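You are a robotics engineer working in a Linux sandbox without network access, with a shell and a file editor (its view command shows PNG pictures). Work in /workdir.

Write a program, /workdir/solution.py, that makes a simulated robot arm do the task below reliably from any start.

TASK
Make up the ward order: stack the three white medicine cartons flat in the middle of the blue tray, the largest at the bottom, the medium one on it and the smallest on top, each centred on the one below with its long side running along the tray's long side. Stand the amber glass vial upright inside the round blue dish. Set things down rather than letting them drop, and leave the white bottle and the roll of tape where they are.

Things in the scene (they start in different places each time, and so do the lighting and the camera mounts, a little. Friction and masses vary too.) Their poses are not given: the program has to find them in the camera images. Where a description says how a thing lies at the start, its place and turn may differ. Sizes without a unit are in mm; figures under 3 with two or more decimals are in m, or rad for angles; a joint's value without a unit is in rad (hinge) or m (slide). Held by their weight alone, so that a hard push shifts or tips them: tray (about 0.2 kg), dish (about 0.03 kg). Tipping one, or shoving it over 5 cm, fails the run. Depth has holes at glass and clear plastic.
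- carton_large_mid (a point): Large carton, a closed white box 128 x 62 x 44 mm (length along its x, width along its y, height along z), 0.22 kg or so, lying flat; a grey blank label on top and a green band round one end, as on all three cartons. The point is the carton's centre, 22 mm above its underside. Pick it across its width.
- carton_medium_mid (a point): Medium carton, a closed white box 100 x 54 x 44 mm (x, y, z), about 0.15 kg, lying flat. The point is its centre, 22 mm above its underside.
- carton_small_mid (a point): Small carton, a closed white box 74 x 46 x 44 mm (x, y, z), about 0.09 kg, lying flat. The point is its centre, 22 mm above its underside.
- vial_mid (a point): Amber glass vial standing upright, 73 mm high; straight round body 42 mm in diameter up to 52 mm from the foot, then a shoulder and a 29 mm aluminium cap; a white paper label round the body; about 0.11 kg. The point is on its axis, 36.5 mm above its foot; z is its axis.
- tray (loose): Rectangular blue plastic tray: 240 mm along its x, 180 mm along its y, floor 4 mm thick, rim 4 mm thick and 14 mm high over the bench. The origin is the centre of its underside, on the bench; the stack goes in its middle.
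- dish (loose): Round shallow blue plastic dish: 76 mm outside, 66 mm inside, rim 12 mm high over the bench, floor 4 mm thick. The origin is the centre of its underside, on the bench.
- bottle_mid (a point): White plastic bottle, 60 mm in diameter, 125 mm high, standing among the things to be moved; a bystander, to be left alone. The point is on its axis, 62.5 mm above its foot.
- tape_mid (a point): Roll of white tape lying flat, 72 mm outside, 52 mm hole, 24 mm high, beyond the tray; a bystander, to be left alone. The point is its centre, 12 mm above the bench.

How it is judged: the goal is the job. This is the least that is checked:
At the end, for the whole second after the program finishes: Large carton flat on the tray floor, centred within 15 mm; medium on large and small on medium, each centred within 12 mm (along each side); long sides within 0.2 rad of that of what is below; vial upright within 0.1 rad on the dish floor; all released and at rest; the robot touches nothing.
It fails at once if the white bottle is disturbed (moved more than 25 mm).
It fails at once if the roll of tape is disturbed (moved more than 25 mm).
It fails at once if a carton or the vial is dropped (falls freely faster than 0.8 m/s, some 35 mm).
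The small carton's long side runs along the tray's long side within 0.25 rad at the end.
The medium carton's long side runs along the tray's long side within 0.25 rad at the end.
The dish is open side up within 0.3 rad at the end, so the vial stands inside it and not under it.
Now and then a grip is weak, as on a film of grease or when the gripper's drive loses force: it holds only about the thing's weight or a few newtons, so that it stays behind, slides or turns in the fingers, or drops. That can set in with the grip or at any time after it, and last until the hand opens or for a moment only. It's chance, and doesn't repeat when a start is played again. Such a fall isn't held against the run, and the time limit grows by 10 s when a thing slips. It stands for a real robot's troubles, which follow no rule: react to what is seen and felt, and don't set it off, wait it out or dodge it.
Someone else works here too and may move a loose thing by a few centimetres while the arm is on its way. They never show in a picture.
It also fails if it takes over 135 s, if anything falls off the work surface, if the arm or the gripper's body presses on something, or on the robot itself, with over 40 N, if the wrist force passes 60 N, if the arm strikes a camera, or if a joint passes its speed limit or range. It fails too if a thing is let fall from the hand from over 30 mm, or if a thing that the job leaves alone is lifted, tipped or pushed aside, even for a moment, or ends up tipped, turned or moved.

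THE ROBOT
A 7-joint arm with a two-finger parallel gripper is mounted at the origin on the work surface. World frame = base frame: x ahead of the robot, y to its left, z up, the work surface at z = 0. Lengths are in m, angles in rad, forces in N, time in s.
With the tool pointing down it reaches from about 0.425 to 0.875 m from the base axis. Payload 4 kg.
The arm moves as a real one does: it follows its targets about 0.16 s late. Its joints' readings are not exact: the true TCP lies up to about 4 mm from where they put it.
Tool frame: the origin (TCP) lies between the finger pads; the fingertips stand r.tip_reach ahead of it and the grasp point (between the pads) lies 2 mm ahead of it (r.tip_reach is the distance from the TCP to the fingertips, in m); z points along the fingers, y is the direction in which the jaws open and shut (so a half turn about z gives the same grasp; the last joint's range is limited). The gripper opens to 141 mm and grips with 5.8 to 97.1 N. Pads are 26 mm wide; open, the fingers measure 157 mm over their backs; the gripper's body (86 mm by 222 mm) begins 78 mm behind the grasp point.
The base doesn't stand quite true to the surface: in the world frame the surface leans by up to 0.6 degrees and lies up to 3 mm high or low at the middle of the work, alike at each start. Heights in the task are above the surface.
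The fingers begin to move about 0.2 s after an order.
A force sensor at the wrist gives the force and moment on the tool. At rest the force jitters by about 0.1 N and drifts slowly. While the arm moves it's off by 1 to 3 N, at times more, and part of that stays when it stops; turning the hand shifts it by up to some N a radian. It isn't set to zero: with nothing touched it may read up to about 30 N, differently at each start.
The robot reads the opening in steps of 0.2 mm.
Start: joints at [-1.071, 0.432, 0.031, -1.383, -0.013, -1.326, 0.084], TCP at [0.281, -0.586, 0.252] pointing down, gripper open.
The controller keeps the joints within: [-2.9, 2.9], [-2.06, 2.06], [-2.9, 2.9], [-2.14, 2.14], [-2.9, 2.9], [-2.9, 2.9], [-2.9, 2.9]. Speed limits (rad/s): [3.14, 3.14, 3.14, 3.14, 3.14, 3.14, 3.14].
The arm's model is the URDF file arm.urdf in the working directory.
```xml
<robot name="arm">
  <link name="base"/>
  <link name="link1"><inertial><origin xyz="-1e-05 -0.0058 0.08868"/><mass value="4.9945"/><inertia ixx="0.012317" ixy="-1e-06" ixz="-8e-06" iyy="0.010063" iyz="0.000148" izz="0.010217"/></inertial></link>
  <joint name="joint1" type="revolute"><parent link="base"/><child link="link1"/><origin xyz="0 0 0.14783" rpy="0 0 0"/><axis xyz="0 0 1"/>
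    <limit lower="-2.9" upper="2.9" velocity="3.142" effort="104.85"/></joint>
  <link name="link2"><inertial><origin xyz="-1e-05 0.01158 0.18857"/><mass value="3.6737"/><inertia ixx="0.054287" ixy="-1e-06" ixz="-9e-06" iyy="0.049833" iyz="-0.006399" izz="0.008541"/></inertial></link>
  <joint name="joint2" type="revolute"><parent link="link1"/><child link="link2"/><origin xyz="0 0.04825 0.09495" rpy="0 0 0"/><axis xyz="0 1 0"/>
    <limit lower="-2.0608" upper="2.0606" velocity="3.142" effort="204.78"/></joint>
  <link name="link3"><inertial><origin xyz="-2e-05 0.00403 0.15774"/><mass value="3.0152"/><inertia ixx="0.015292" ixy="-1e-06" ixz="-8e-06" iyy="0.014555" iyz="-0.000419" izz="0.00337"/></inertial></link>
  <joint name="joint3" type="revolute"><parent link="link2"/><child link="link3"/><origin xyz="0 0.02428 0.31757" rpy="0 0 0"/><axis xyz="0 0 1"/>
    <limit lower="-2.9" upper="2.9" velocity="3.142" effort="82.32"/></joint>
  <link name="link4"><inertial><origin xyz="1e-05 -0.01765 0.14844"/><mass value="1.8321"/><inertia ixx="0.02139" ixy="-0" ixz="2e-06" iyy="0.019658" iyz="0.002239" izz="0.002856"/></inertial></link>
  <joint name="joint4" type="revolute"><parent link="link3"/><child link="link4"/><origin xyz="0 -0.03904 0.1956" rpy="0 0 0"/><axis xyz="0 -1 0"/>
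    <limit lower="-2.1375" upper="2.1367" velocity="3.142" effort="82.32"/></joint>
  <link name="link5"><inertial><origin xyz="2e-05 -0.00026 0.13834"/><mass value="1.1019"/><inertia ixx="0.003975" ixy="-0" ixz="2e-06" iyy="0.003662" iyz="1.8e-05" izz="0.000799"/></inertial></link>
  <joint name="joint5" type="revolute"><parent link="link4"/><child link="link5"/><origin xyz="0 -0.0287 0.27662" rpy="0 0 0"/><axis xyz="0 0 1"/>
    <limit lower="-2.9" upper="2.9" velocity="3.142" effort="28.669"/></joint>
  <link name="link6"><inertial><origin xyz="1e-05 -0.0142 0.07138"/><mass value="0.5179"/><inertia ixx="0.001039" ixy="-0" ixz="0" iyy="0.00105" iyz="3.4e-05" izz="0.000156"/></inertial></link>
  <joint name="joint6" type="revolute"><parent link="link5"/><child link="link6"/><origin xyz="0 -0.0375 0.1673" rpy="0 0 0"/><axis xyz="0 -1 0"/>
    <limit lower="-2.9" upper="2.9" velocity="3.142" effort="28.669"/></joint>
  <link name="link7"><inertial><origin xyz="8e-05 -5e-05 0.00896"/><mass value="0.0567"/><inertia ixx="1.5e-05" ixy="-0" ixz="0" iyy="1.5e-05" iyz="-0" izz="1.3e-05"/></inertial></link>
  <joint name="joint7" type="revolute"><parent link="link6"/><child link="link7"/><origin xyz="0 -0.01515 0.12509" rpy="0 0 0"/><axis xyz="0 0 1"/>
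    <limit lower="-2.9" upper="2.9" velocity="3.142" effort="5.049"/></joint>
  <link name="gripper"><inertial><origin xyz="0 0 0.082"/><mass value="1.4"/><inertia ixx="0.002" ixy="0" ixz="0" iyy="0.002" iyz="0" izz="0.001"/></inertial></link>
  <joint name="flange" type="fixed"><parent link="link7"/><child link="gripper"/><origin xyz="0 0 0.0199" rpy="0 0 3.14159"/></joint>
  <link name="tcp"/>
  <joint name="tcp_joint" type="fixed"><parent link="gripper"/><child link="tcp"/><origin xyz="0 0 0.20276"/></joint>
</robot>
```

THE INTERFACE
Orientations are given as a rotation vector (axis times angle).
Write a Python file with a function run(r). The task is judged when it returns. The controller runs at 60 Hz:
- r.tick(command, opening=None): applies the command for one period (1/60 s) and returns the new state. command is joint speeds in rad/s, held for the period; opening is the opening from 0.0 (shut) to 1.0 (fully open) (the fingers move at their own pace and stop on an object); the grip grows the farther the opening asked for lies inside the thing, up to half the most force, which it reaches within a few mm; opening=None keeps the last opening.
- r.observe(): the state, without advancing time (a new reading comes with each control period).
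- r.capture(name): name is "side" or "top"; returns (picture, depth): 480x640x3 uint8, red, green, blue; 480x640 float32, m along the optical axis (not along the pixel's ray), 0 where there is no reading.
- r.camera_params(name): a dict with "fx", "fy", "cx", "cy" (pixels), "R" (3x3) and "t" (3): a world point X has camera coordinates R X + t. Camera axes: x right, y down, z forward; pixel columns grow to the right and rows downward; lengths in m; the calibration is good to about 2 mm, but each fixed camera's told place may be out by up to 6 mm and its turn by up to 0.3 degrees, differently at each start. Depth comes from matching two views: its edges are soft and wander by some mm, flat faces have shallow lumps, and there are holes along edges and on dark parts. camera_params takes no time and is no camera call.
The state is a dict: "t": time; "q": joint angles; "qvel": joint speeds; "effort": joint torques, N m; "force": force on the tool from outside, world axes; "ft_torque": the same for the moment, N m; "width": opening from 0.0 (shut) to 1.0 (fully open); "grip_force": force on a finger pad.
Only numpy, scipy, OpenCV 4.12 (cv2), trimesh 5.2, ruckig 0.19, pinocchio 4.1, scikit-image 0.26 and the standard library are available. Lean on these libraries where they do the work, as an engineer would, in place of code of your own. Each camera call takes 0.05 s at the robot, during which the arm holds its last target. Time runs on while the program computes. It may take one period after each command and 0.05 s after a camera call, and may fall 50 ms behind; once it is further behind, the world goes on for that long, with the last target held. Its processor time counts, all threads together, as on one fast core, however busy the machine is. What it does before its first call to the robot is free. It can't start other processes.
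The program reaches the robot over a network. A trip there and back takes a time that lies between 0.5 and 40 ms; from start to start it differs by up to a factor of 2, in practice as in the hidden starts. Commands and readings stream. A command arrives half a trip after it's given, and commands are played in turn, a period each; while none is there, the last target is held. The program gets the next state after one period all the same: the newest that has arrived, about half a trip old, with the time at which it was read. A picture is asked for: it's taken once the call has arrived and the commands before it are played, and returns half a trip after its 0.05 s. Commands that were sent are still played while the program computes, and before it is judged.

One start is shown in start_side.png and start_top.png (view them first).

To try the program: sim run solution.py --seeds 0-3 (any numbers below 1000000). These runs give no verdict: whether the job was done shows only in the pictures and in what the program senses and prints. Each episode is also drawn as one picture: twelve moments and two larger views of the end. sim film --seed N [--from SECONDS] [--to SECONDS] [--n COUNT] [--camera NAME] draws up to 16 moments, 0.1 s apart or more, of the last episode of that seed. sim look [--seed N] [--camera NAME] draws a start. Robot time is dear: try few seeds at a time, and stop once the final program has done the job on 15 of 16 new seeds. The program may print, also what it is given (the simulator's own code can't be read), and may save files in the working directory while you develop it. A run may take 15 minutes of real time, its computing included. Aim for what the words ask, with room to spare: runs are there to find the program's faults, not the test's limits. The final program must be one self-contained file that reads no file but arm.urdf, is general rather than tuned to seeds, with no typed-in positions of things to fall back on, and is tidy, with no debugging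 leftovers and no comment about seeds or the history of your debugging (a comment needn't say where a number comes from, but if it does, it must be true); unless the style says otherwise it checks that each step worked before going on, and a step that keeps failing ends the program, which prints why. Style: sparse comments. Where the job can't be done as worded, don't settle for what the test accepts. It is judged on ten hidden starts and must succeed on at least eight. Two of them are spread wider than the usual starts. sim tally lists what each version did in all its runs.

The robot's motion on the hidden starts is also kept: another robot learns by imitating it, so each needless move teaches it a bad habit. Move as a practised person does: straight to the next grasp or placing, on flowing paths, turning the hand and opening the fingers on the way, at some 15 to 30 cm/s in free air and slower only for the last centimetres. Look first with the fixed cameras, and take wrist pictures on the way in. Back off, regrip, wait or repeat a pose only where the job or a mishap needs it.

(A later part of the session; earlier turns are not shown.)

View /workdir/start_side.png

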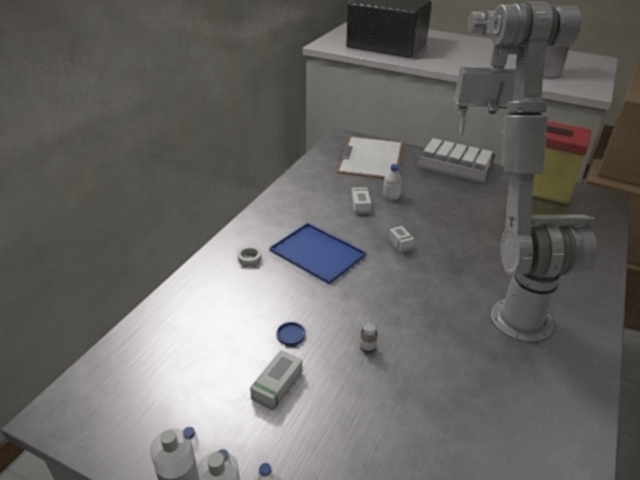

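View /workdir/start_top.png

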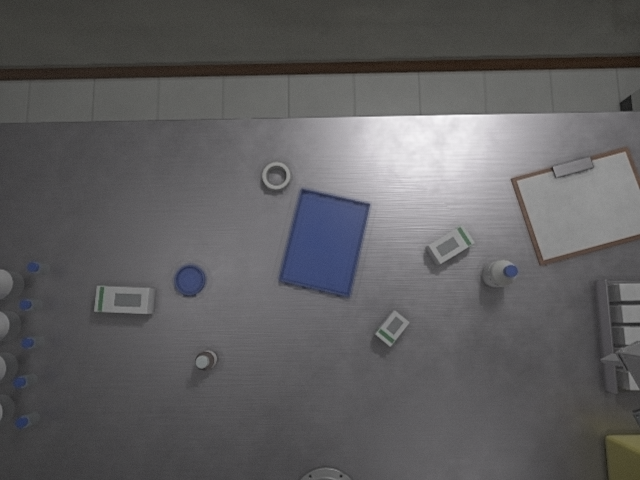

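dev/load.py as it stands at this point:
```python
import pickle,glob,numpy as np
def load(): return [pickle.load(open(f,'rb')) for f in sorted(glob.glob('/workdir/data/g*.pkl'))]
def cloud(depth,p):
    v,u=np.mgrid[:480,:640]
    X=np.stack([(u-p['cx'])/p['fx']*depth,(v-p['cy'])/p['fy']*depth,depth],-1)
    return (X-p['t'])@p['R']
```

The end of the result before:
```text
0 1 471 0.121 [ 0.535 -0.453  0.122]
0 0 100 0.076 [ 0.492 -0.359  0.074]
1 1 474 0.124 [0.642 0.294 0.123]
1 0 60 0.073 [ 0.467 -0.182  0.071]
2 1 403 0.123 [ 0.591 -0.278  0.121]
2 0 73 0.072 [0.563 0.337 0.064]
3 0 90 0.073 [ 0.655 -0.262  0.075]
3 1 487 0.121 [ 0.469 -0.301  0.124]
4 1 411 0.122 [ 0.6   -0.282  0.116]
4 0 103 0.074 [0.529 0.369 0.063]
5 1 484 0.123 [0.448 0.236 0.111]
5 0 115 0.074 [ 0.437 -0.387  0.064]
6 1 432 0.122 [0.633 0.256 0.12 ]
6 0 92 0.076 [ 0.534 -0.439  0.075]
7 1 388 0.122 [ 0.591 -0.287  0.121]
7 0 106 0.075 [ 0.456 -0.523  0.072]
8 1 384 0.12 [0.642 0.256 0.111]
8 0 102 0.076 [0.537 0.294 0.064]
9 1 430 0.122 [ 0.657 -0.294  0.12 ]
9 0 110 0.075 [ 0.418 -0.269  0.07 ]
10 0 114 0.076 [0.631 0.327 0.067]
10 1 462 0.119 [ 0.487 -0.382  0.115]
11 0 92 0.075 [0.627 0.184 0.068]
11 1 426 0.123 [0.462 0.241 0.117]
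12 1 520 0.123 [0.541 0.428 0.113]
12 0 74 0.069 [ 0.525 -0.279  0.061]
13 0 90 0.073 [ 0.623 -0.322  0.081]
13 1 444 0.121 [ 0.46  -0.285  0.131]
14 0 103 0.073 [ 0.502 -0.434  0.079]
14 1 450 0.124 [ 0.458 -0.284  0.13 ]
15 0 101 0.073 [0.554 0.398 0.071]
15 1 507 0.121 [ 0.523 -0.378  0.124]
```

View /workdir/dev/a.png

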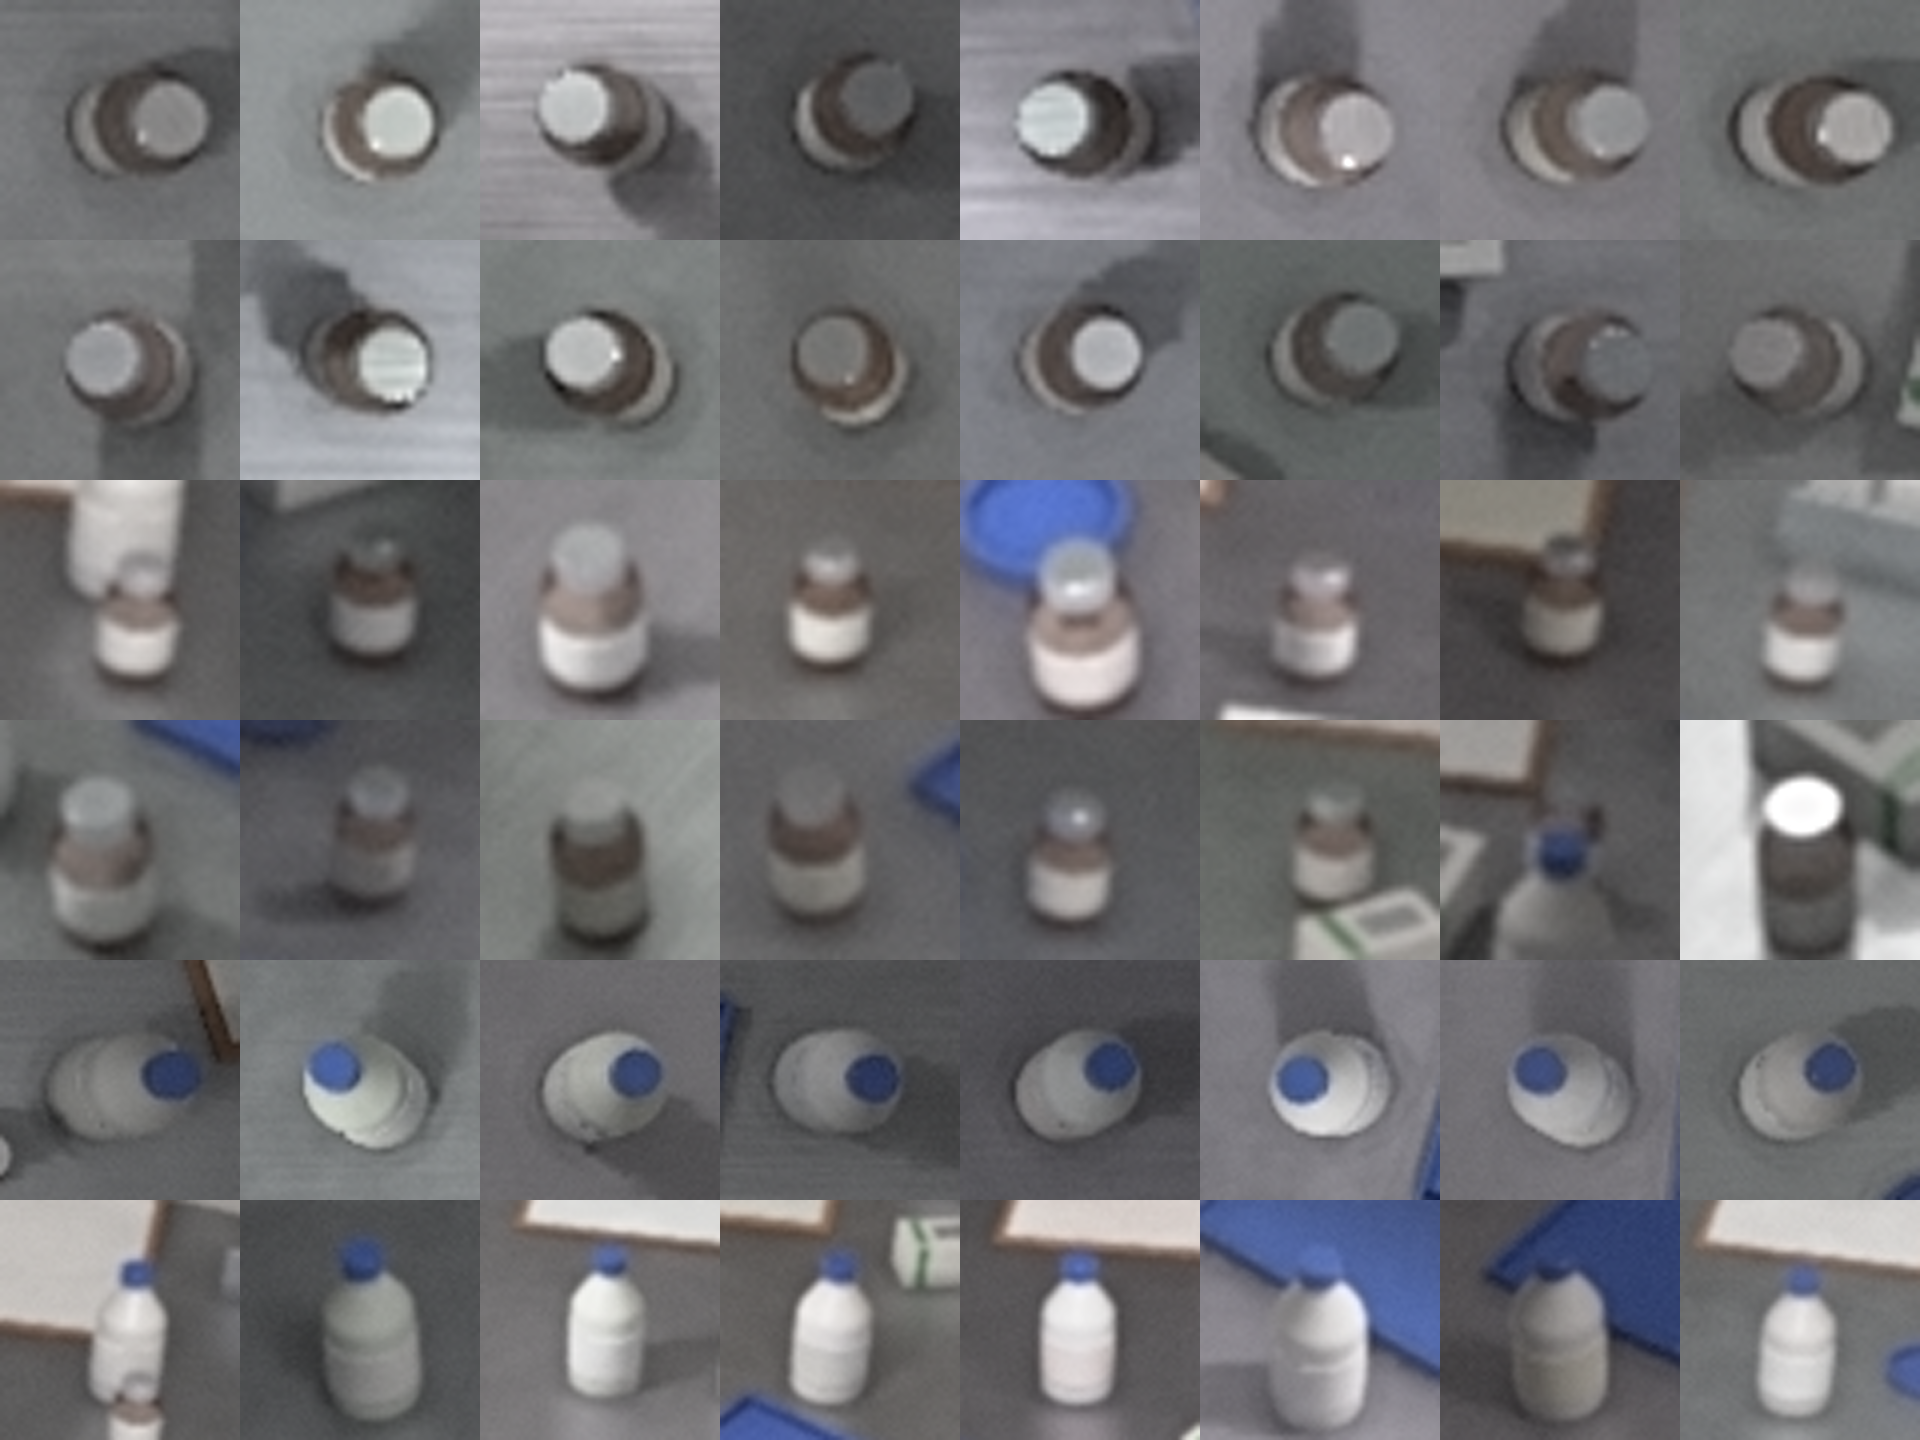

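```bash
cd /workdir/dev; cat > p1_see.py <<'E'
"""Make up the ward order: stack three cartons in the tray and stand the vial in the dish."""
import itertools
from collections import deque
from dataclasses import dataclass, replace

import cv2
import numpy as np
import pinocchio as pin
from scipy.ndimage import uniform_filter1d
from scipy.optimize import least_squares
from scipy.spatial.transform import Rotation
from scipy.special import expit

cv2.setNumThreads(1)

UP = np.array([0.0, 0.0, 1.0])
MIDDLE = np.array([0.55, 0.0, 0.0])  # of the arm's working area
STACK = ("large carton", "medium carton", "small carton")
FLOOR = 0.004  # of the tray and the dish


class Failure(Exception):
    """The job can't go on."""


class Mishap(Exception):
    """A step went wrong and may be tried again."""


def turn(axis, angle):
    return pin.exp3(np.eye(3)["xyz".index(axis)] * float(angle))


def wrap(angle, period=2 * np.pi):
    return (angle + period / 2) % period - period / 2


def box(xs, ys, zs):
    return np.array(list(itertools.product(xs, ys, zs)), float)


def drum(z0, r0, z1, r1):
    a = np.linspace(0, 2 * np.pi, 16, endpoint=False)
    return np.vstack([np.c_[r * np.cos(a), r * np.sin(a), 0 * a + z] for z, r in ((z0, r0), (z1, r1))])


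# ---------------------------------------------------------------- things

@dataclass
class Thing:
    """A body about its centre, made of convex slices along one axis; a marked slice shows the cue."""
    name: str
    size: np.ndarray
    slices: list
    axis: int
    cue: str
    round: bool
    R: np.ndarray = None
    p: np.ndarray = None

    def at(self, R, p):
        return replace(self, R=R, p=np.array(p, float))

    def world(self, points):
        return points @ self.R.T + self.p

    def outline(self, marked_only=False):
        return self.world(np.vstack([s for s, marked in self.slices if marked or not marked_only]))

    @property
    def yaw(self):
        return np.arctan2(self.R[1, 0], self.R[0, 0])

    @property
    def half_height(self):
        return np.abs(self.R[2]) @ self.size / 2

    @property
    def top(self):
        return self.p[2] + self.half_height

    @property
    def bottom(self):
        return self.p[2] - self.half_height

    @property
    def lean(self):
        return np.arccos(np.clip(self.R[2, 2], -1, 1))

    @property
    def shallow(self):
        return self.name in ("tray", "dish")

    def covers(self, point, margin=0.0):
        return bool(np.all(np.abs((point - self.p) @ self.R)[:2] < self.size[:2] / 2 + margin))

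    def prisms(self):
        """Upright rounded blocks that enclose it: x, y, yaw, half length, half width, radius, top."""
        x, y = self.p[:2]
        if self.name == "bottle":
            return [[x, y, 0, 0, 0, r, self.bottom + h] for r, h in ((0.030, 0.093), (0.024, 0.104), (0.016, 0.125))]
        if self.name == "tray":
            a, b = self.size[:2] / 2 - 0.002
            rim = [[*self.world(np.array([u, v, 0]))[:2], self.yaw, a * (u == 0), b * (v == 0), 0.002, self.top]
                   for u, v in ((a, 0), (-a, 0), (0, b), (0, -b))]
            return rim + [[x, y, self.yaw, a, b, 0, self.bottom + FLOOR]]
        if self.round and self.lean < 0.1:
            return [[x, y, 0, 0, 0, self.size[0] / 2, self.top]]
        return [block(self.outline(), self.top)]


def block(points, top):
    (x, y), (a, b), degrees = cv2.minAreaRect(points[:, :2].astype(np.float32))
    return [x, y, np.radians(degrees), a / 2, b / 2, 0, top]


def catalogue():
    things = []
    for name, (a, b, c) in zip(STACK, ((0.128, 0.062, 0.044), (0.100, 0.054, 0.044), (0.074, 0.046, 0.044))):
        cuts = (-a / 2, a / 2 - 0.019, a / 2 - 0.009, a / 2)
        slices = [(box(cuts[i:i + 2], (-b / 2, b / 2), (-c / 2, c / 2)), i == 1) for i in range(3)]
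        things.append(Thing(name, np.array([a, b, c]), slices, 0, "green", False))
    tray = box((-0.12, 0.12), (-0.09, 0.09), (-0.007, 0.007))
    things.append(Thing("tray", np.array([0.24, 0.18, 0.014]), [(tray, True)], 2, "blue", False))
    profiles = {  # from height, radius to height, radius (mm); marked
        "dish": ("blue", [(0, 38, 12, 38, True)]),
        "vial": ("glass", [(0, 21, 7, 21, True), (7, 21, 40, 21, False), (40, 21, 52, 21, True),
                           (52, 21, 63, 12, True), (63, 14.5, 73, 14.5, False)]),
        "bottle": ("blue", [(0, 30, 85, 30, False), (85, 30, 110, 13, False), (110, 15, 125, 15, True)])}
    for name, (cue, rows) in profiles.items():
        height, width = rows[-1][2] / 1000, rows[0][1] / 500
        slices = [(drum(*row[:4]) / 1000 - UP * height / 2, row[4]) for row in rows]
        things.append(Thing(name, np.array([width, width, height]), slices, 2, cue, True))
    return {thing.name: thing for thing in things}


# ---------------------------------------------------------------- seeing

class Camera:
    def __init__(self, params):
        self.K = np.array([[params["fx"], 0, params["cx"]], [0, params["fy"], params["cy"]], [0, 0, 1]])
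        self.R, self.t = np.array(params["R"]), np.array(params["t"])
        v, u = np.mgrid[:480, :640]
        self.rays = (np.dstack([u, v, np.ones_like(u)]) @ np.linalg.inv(self.K).T).astype(np.float32)
        self.scale = self.rise = self.altitude = None

    @property
    def eye(self):
        return -self.R.T @ self.t

    def project(self, points):
        h = (points @ self.R.T + self.t) @ self.K.T
        return h[..., :2] / h[..., 2:]

    def level(self, depth):
        """Find the bench in the depth picture, and take it as the plane z = 0. Returns its slope."""
        P = (self.rays[::3, ::3] * depth[::3, ::3, None] - self.t) @ self.R
        P = P[np.all(np.abs(P - MIDDLE) < (0.32, 0.6, 0.03), axis=-1)]
        for _ in range(4):
            A = np.c_[P[:, :2] - MIDDLE[:2], np.ones(len(P))]
            plane = np.linalg.lstsq(A, P[:, 2], rcond=None)[0]
            error = P[:, 2] - A @ plane
            P = P[np.abs(error) < 2.2 * error.std()]
        self.scale = float(self.eye[2] / (self.eye[2] - plane[2]))
        tilt = pin.exp3(np.array([plane[1], -plane[0], 0]))
        self.R, self.t = self.R @ tilt, self.t + self.R @ (MIDDLE - tilt @ MIDDLE)
        self.rise, self.altitude = (self.rays @ self.R[:, 2]).astype(np.float32), float(self.eye[2])
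        return plane[:2]

    def register(self, points, seen_at):
        """Correct the camera's pose so that what it sees at seen_at lies at points."""
        pixels = self.project(seen_at)

        def pose(x):
            dR = pin.exp3(x[:3] * 0.003)
            return dR @ self.R, dR @ self.t + x[3:] * 0.005

        def residual(x):
            R, t = pose(x)
            h = (points @ R.T + t) @ self.K.T
            return np.r_[(h[:, :2] / h[:, 2:] - pixels).ravel() / 0.3, x / 2]

        self.R, self.t = pose(least_squares(residual, np.zeros(6), loss="soft_l1").x)


class View:
    """A picture, with the convex parts of the hand where they were when it was taken."""

    def __init__(self, camera, rgb, depth, hand=()):
        self.camera, self.rgb, self.hand = camera, rgb, hand
        self.depth = depth * camera.scale
        self.hole = depth == 0
        self.height = np.where(self.hole, np.nan, camera.altitude + self.depth * camera.rise)

    def window(self, points, margin):
        uv = self.camera.project(points)
        lo = np.clip(uv.min(0) - margin, 0, (636, 476)).astype(int)
        hi = np.clip(uv.max(0) + margin + 1, lo + 4, (640, 480)).astype(int)
        return np.s_[lo[1]:hi[1], lo[0]:hi[0]]

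    def cue(self, name, window):
        if name == "glass":
            return cv2.GaussianBlur(self.hole[window].astype(np.float32), (0, 0), 0.7)
        r, g, b = cv2.split(self.rgb[window].astype(np.float32))
        if name == "light":
            return np.log(r + g + b + 30)
        main, rest = (g, np.maximum(r, b)) if name == "green" else (b, np.maximum(r, g))
        return np.maximum(main - rest, 0) / (main + 10)

    def mask(self, solids, window, grow):
        mask = np.zeros(self.hole[window].shape, np.uint8)
        for points in solids:
            uv = self.camera.project(points) - (window[1].start, window[0].start)
            cv2.fillConvexPoly(mask, cv2.convexHull(np.round(uv * 8).astype(np.int32)), 1, shift=3)
        return swell(mask, grow)

    def hidden(self, thing, others, window):
        """Pixels that say nothing about the thing."""
        eye = self.camera.eye[:2]
        front, behind = list(self.hand), []
        for other in others:
            nearer = np.linalg.norm(other.p[:2] - eye) < np.linalg.norm(thing.p[:2] - eye)
            under = other.shallow or other.top < thing.bottom + 0.01
            if thing.shallow or not under and (nearer or other.bottom > thing.top - 0.01):
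                front.append(other.outline())
            elif other.cue == thing.cue or thing.cue == "glass" and not under:
                behind.append(other.outline(marked_only=other.cue == thing.cue))
        return (self.mask(front, window, 2) | swell(self.height[window] > thing.top + 0.035, 3)
                | self.mask(behind, window, 2) & ~self.mask([thing.outline()], window, 0))

    def points(self, mask):
        return (self.camera.rays[mask] * self.depth[mask][:, None] - self.camera.t) @ self.camera.R


def swell(mask, pixels):
    kernel = cv2.getStructuringElement(cv2.MORPH_ELLIPSE, (2 * abs(pixels) + 1,) * 2)
    return (cv2.dilate if pixels >= 0 else cv2.erode)(mask.astype(np.uint8), kernel) > 0


def coverage(uv, pixels):
    """How far each pixel is covered by the convex hull of uv."""
    corners = uv[cv2.convexHull(uv.astype(np.float32), returnPoints=False)[:, 0]]
    edges = np.diff(corners, axis=0, append=corners[:1])
    normals = edges[:, ::-1] * (1, -1) / (np.hypot(*edges.T)[:, None] + 1e-9)
    return expit(-(normals @ pixels.T - (normals * corners).sum(1)[:, None]).max(0) / 0.45)


def draw_marks(thing, camera, pixels):
    along = ((camera.eye - thing.p) @ thing.R)[thing.axis]
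    image = None
    for points, marked in sorted(thing.slices, key=lambda s: -abs(s[0][:, thing.axis].mean() - along)):
        if marked or image is not None:
            cover = coverage(camera.project(thing.world(points)), pixels)
            image = cover if image is None else np.maximum(image, cover) if marked else np.maximum(image - cover, 0)
    return image


def draw_label(thing, camera, pixels):
    label = box((-0.37, 0.13), (-0.25, 0.25), (0.5,)) * thing.size
    return 1 - coverage(camera.project(thing.world(label)), pixels)


class Patch:
    """Pixels of one view to be compared with a drawing of a thing, up to gain and offset."""

    def __init__(self, view, window, mask, cue, draw):
        v, u = np.nonzero(mask)
        self.pixels = np.c_[u + window[1].start, v + window[0].start].astype(float)
        self.camera, self.draw = view.camera, draw
        self.values = self.standard(view.cue(cue, window)[mask])

    @staticmethod
    def standard(values):
        values = values - values.mean()
        return values / np.sqrt(values @ values + 1e-4)

    def residual(self, thing):
        return self.standard(self.draw(thing, self.camera, self.pixels)) - self.values

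    def match(self, thing):
        return self.standard(self.draw(thing, self.camera, self.pixels)) @ self.values


def mark_patches(thing, others, views, reach):
    for view in views:
        marks = thing.outline(marked_only=True)
        window = view.window(marks, reach + 1)
        mask = view.mask([marks], window, reach) & ~view.hidden(thing, others, window)
        if thing.name == "tray":
            mask &= ~view.mask([marks], window, -reach)
        if mask.sum() > 30:
            patch = Patch(view, window, mask, thing.cue, draw_marks)
            v, u = np.nonzero(view.mask([marks], window, 1))
            whole = draw_marks(thing, view.camera, np.c_[u + window[1].start, v + window[0].start]).sum()
            if draw_marks(thing, view.camera, patch.pixels).sum() > (0.08 if thing.name == "tray" else 0.3) * whole + 5:
                yield patch


def label_patches(thing, others, views):
    face = thing.world(box((-0.5, 0.5 - 0.021 / thing.size[0]), (-0.5, 0.5), (0.5,)) * thing.size)
    for view in views:
        sight = view.camera.eye - thing.p
        if thing.R[:, 2] @ sight > 0.4 * np.linalg.norm(sight):
            window = view.window(face, 3)
            whole = view.mask([face], window, -1)
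            mask = whole & ~view.hidden(thing, others, window)
            if mask.sum() > max(0.6 * whole.sum(), 20):
                yield Patch(view, window, mask, "light", draw_label)


def moved(thing, step):
    return thing.at(pin.exp3(step[3:]) @ thing.R, thing.p + step[:3])


def fit(thing, patches, freedom, starts=None):
    """Fit along the rows of freedom: twists, each as large as the doubt. Returns the thing and its match."""
    def residual(x):
        trial = moved(thing, x @ freedom)
        return np.concatenate([patch.residual(trial) for patch in patches] + [0.03 * x])

    x = np.zeros(len(freedom)) if starts is None else min(starts, key=lambda x: np.sum(residual(x) ** 2))
    x = x + least_squares(lambda dx: residual(x + dx - 1), np.ones(len(x)), diff_step=0.01, ftol=3e-3, max_nfev=8).x - 1
    thing = moved(thing, x @ freedom)
    return thing, float(np.mean([patch.match(thing) for patch in patches]))


def refine(thing, others, views, freedom=None):
    """Fit a thing's markings to the pictures. The match is None if they are out of sight."""
    if freedom is None:
        sliding = [0, 1] if thing.round and thing.lean < 0.5 else [0, 1, 5]
        freedom = np.diag([0.006, 0.006, 0, 0, 0, 0.1])[sliding]
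    patches = list(mark_patches(thing, others, views, 5))
    if not patches:
        return thing, None
    thing, match = fit(thing, patches, freedom)
    labels = list(label_patches(thing, others, views)) if thing.name in STACK else []
    return fit(thing, patches + labels, freedom) if labels else (thing, match)


def evidence(thing, others, views, centre, reach, cell):
    """A map seen from above: +1 where the thing's upper face may be, -1 where it can't be, 0 unknown."""
    glass = thing.cue == "glass"
    z = thing.top - (0.018 if glass else 0.005)
    corner = np.r_[centre[:2] - reach, z]
    shape = tuple((2 * reach / cell).astype(int))
    solids = [o.outline() for o in others if thing.shallow or o.top > thing.bottom + 0.02]
    total = np.zeros(shape[::-1], np.float32)
    for view in views:
        camera = view.camera
        window = view.window(corner + box((0, 2 * reach[0]), (0, 2 * reach[1]), (0,)), 2)
        h = view.height[window]
        known = ~view.mask(solids + list(view.hand), window, 3) & ~swell(h > thing.top + 0.03, 4)
        if thing.shallow:
            yes = view.cue("blue", window) > 0.22
            no = ~yes
        else:
            no = h < thing.top - (0.04 if glass else 0.013)
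            yes = ~no & ((h < thing.top + 0.015) | glass)
        H = camera.K @ np.c_[camera.R[:, :2] * cell, camera.R @ corner + camera.t]
        H[:2] -= np.outer((window[1].start, window[0].start), H[2])
        image = (yes.astype(np.float32) - no) * known
        total += cv2.warpPerspective(image, H, shape, flags=cv2.INTER_LINEAR | cv2.WARP_INVERSE_MAP)
    return np.clip(total, -1, 1), corner


def search(thing, others, views, reach, turns, cell=0.003):
    """Slide the thing's footprint over the evidence. Returns the best pose, its score (up to 2)
    and the evidence at the old pose."""
    foot = (thing.outline(marked_only=thing.name == "bottle") - thing.p)[:, :2]
    n = int((np.hypot(*foot.T).max() + 0.014) / cell)
    image, corner = evidence(thing, others, views, thing.p, np.add(reach, n * cell), cell)

    def footprint(angle):
        inside = np.zeros((2 * n + 1,) * 2, np.uint8)
        uv = foot @ turn("z", angle)[:2, :2].T / cell + n
        return cv2.fillConvexPoly(inside, cv2.convexHull(np.round(uv * 8).astype(np.int32)), 1, shift=3) > 0

    best = (-2, 0, (0, 0))
    for angle in [0] if thing.round and thing.lean < 0.5 else turns:
        inside = footprint(angle)
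        ring = swell(inside, 4) & ~inside
        kernel = (inside / inside.sum() - ring / ring.sum()).astype(np.float32)
        _, score, _, where = cv2.minMaxLoc(cv2.matchTemplate(image, kernel, cv2.TM_CCORR))
        best = max(best, (score, angle, where))
    score, angle, where = best
    before = cv2.getRectSubPix(image, (2 * n + 1,) * 2, tuple((thing.p - corner)[:2] / cell))[footprint(0)].mean()
    return thing.at(turn("z", angle) @ thing.R, np.r_[corner[:2] + np.add(where, n) * cell, thing.p[2]]), score, before


def best_refined(guesses, others, views, freedom=None):
    fits = [refine(guess, others, views, freedom) for guess in guesses]
    return max(fits, key=lambda f: -1 if f[1] is None else f[1])


def discover(thing, others, views):
    """Find a thing that stands the right way up anywhere on the bench."""
    thing = thing.at(np.eye(3), MIDDLE + UP * thing.size[2] / 2)
    thing, score, _ = search(thing, others, views[:1], (0.3, 0.65), np.arange(0, np.pi, 0.17), 0.004)
    thing, score, _ = search(thing, others, views[:1], (0.015, 0.015), np.linspace(-0.12, 0.12, 7))
    ends = (0, np.pi) if thing.name in STACK else (0,)
    thing, match = best_refined([thing.at(turn("z", a) @ thing.R, thing.p) for a in ends], others, views)
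    return thing if score > 0.7 and (match or 0) > 0.5 else None
E
cat > t1.py <<'E'
import sys,time;sys.path.insert(0,'/workdir/dev')
from load import load
from p1_see import *
np.set_printoptions(precision=1,suppress=True,linewidth=200)
res={};ims=[]
for k,d in enumerate(load()):
    top,side=Camera(d['top_p']),Camera(d['side_p'])
    t0=time.process_time()
    top.level(d['top'][0][1]);side.level(d['side'][0][1])
    vt,vs=View(top,*d['top'][0]),View(side,*d['side'][0])
    W={}
    C=catalogue()
    for n in ('bottle','tray','dish',*STACK,'vial'):
        t=discover(C[n],list(W.values()),[vt])
        if t is None: print(k,n,'missing');continue
        W[n]=t
    t1=time.process_time();S={};line=''
    for n,t in W.items():
        o=[x for x in W.values() if x is not t]
        _,mt=refine(t,o,[vt]);c0,sc0,_=search(t,o,[vt],(.03,.03),[0])
        c,sc,_=search(t,o,[vs],(.03,.03),[0]);f,m=refine(c,o,[vs]);S[n]=(f,m,sc,mt,c,sc0,c0)
    g=[n for n in W if n not in('bottle','vial') and (S[n][1] or 0)>.7]
    raw=np.mean([S[n][0].p-W[n].p for n in g],0)*1e3
    side.register(np.array([W[n].p for n in g]),np.array([S[n][0].p for n in g]))
    print(k,round(t1-t0,2),round(time.process_time()-t1,2),raw[:2],end=' ')
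    for n,t in W.items():
        o=[x for x in W.values() if x is not t]
        c,sc,_=search(t,o,[vs],(.03,.03),[0]);t2=time.process_time();f,m=refine(c,o,[vs]);t2=time.process_time()-t2
        print(f"|{n[:3]} {S[n][5]:.1f} {S[n][3]:.2f} {sc:.1f} {m or 0:.2f}",end='')
        if (m or 0)>.5:res.setdefault(n,[]).append(np.r_[(f.p-t.p)[:2]*1e3,np.degrees(wrap(f.yaw-t.yaw)),(c.p-t.p)[:2]*1e3,(S[n][6].p-t.p)[:2]*1e3,t2*1e3])
    print()
    if k in(0,13,15):
      for v in(vt,vs):
        row=[]
        for n,t in W.items():
            uv=v.camera.project(t.p).astype(int);s=60 if n=='tray' else 30
            im=cv2.resize(v.rgb[uv[1]-s:uv[1]+s,uv[0]-s:uv[0]+s],(270,270),interpolation=cv2.INTER_CUBIC)
            for pts,_ in t.slices:
                for a in (v.camera.project(t.world(pts))-uv+s+.5)*270/2/s-.5: cv2.circle(im,tuple(np.round(a).astype(int)),1,(255,0,0),-1)
            row.append(im)
        ims.append(np.hstack(row))
for n,r in res.items(): print(n,len(r),np.mean(r,0),np.std(r,0),np.abs(r).max(0))
cv2.imwrite('a.png',np.vstack(ims)[...,::-1])
E
OMP_NUM_THREADS=1 python3 t1.py
```

View /workdir/dev/a.png

```text
0 0.41 0.15 [-13.7  10.8] |bot 1.0 0.97 0.6 0.97|tra 1.9 0.96 1.2 0.97|dis 1.8 0.98 1.6 0.97|lar 1.6 0.96 1.7 0.97|med 1.7 0.96 1.3 0.94|sma 1.5 0.93 1.5 0.95|via 1.7 0.95 0.7 0.92
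1 0.39 0.23 [-1.1 -3.9] |bot 1.0 0.96 0.8 0.97|tra 1.9 0.97 1.4 0.97|dis 1.8 0.98 1.3 0.96|lar 1.7 0.96 1.6 0.96|med 1.6 0.96 1.3 0.92|sma 1.7 0.96 1.7 0.96|via 1.5 0.95 1.2 0.91
2 0.41 0.24 [0.1 0. ] |bot 1.0 0.95 0.5 0.98|tra 1.9 0.96 1.5 0.97|dis 1.8 0.98 1.8 0.98|lar 1.7 0.96 1.2 0.92|med 1.7 0.95 1.1 0.88|sma 1.6 0.95 1.4 0.96|via 1.7 0.92 1.4 0.89
3 0.4 0.19 [ 2.3 11.5] |bot 0.9 0.96 0.6 0.98|tra 1.9 0.96 1.3 0.95|dis 1.8 0.98 1.8 0.98|lar 1.7 0.96 1.5 0.97|med 1.7 0.96 1.6 0.95|sma 1.6 0.95 0.9 0.94|via 1.7 0.98 1.2 0.71
4 0.27 0.18 [0.5 6.3] |bot 1.0 0.95 0.5 0.97|tra 1.9 0.96 1.1 0.93|dis 1.8 0.98 1.3 0.96|lar 1.6 0.93 1.4 0.96|med 1.6 0.95 1.6 0.76|sma 1.6 0.96 1.2 0.93|via 1.7 0.92 1.4 0.90
5 0.24 0.14 [-0.1 12. ] |bot 1.1 0.95 0.5 0.74|tra 1.9 0.96 1.5 0.96|dis 1.9 0.97 1.8 0.97|lar 1.7 0.95 1.2 0.92|med 1.6 0.93 1.1 0.78|sma 1.5 0.93 1.5 0.89|via 1.7 0.96 1.3 0.74
6 0.27 0.16 [3.  3.8] |bot 1.0 0.95 0.9 0.79|tra 1.9 0.97 1.3 0.96|dis 1.8 0.97 1.8 0.98|lar 1.8 0.95 1.5 0.96|med 1.7 0.94 1.4 0.92|sma 1.5 0.96 1.3 0.92|via 1.7 0.92 1.1 0.88
7 0.31 0.23 [-11.5  20.9] |bot 1.0 0.96 0.5 0.98|tra 1.9 0.97 1.4 0.97|dis 1.8 0.98 1.6 0.97|lar 1.7 0.96 1.6 0.95|med 1.6 0.95 1.5 0.93|sma 1.7 0.96 1.6 0.94|via 1.6 0.94 1.2 0.79
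8 0.27 0.17 [3.8 8.1] |bot 0.9 0.96 0.7 0.97|tra 1.9 0.97 1.6 0.97|dis 1.9 0.97 1.7 0.98|lar 1.7 0.94 1.1 0.86|med 1.7 0.96 1.6 0.96|sma 1.5 0.96 1.6 0.87|via 1.7 0.96 1.4 0.92
9 0.26 0.14 [-5.  -4.1] |bot 1.0 0.93 0.6 0.94|tra 1.9 0.97 1.7 0.97|dis 1.8 0.97 1.6 0.97|lar 1.7 0.93 1.7 0.90|med 1.7 0.95 1.4 0.95|sma 1.6 0.95 1.6 0.93|via 1.7 0.94 1.3 0.83
10 0.25 0.15 [3.6 3.1] |bot 1.0 0.95 0.6 0.88|tra 1.9 0.97 0.6 0.88|dis 1.8 0.98 1.4 0.93|lar 1.7 0.96 1.4 0.96|med 1.7 0.96 1.4 0.94|sma 1.4 0.96 1.2 0.85|via 1.7 0.95 1.3 0.80
11 0.28 0.17 [12.3  3.3] |bot 1.0 0.96 0.9 0.92|tra 1.9 0.97 1.6 0.96|dis 1.9 0.98 1.6 0.97|lar 1.7 0.95 1.5 0.96|med 1.6 0.93 1.3 0.92|sma 1.6 0.93 1.0 0.93|via 1.7 0.97 1.3 0.86
12 0.25 0.17 [-5.5 17.4] |bot 1.0 0.96 0.3 0.96|tra 1.9 0.97 1.2 0.96|dis 1.8 0.98 1.3 0.95|lar 1.7 0.94 1.1 0.88|med 1.6 0.97 1.4 0.96|sma 1.6 0.94 1.4 0.81|via 1.6 0.95 1.3 0.77
13 dish missing
13 0.29 0.16 [-9.8  2.3] |bot 0.9 0.96 0.7 0.98|tra 1.9 0.98 1.5 0.97|lar 1.7 0.88 1.5 0.97|med 1.6 0.95 1.4 0.89|sma 1.6 0.91 1.1 0.88|via 1.7 0.90 1.1 0.82
14 0.38 0.16 [ 5.6 -2.4] |bot 1.2 0.95 0.3 0.97|tra 1.9 0.96 1.8 0.96|dis 1.9 0.98 1.7 0.97|lar 1.7 0.95 1.5 0.91|med 1.6 0.96 1.0 0.77|sma 1.5 0.94 1.3 0.94|via 1.8 0.94 1.1 0.72
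15 0.28 0.16 [-6.5  5.8] |bot 1.0 0.96 0.6 0.91|tra 1.9 0.98 1.6 0.92|dis 1.8 0.98 1.7 0.94|lar 1.7 0.95 1.3 0.95|med 1.7 0.93 1.5 0.89|sma 1.5 0.96 1.2 0.91|via 1.7 0.93 1.3 0.93
bottle 16 [ 0.5 -2.2  0.  -0.6 -3.7 -0.4  0.2  6.7] [ 1.2  2.5  0.   9.5 12.6  3.   2.7  2.2] [ 2.1  7.4  0.  24.  27.   6.   6.  11.9]
tray 16 [ 0.2  0.5 -0.1  0.2  3.   0.  -0.   8.1] [0.7 0.8 0.2 1.7 5.  0.  0.  2.9] [ 1.3  1.9  0.4  3.  12.   0.   0.  15.2]
dish 15 [-0.1  0.1  0.  -0.2  0.4  0.   0.   4.7] [0.4 0.4 0.  2.  3.1 0.  0.  2.1] [ 1.1  1.   0.   6.   9.   0.   0.  10.9]
large carton 16 [ 0.2 -0.2  0.  -2.8  5.4 -1.5  0.6 16.5] [0.4 0.3 0.9 2.2 4.6 1.8 1.9 5.8] [ 0.9  0.7  2.7  6.  15.   6.   3.  33. ]
medium carton 16 [ 0.  -0.2 -0.2 -5.1  3.7 -0.6  1.1 17.2] [0.4 0.5 1.1 2.9 3.7 1.9 1.8 4. ] [ 1.   1.1  3.3 12.  12.   3.   3.  26.9]
small carton 16 [ 0.1 -0.2  0.3 -2.8  3.2 -2.2  0.6 16.2] [0.3 0.4 1.7 3.3 2.7 1.3 1.9 3.1] [ 1.   1.   4.4  9.   9.   3.   3.  21.8]
vial 16 [-0.  -2.   0.  -5.1 12.8 -0.4  0.4 17.9] [ 2.   7.6  0.   6.9 14.6  1.   2.3  5.2] [ 6.8 30.9  0.  15.  27.   3.   3.  31.5]
Traceback (most recent call last):
  File "/workdir/dev/t1.py", line 43, in <module>
    cv2.imwrite('a.png',np.vstack(ims)[...,::-1])
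                        ~~~~~~~~~^^^^^
ValueError: all the input array dimensions except for the concatenation axis must match exactly, but along dimension 1, the array at index 0 has size 1890 and the array at index 2 has size 1620
```

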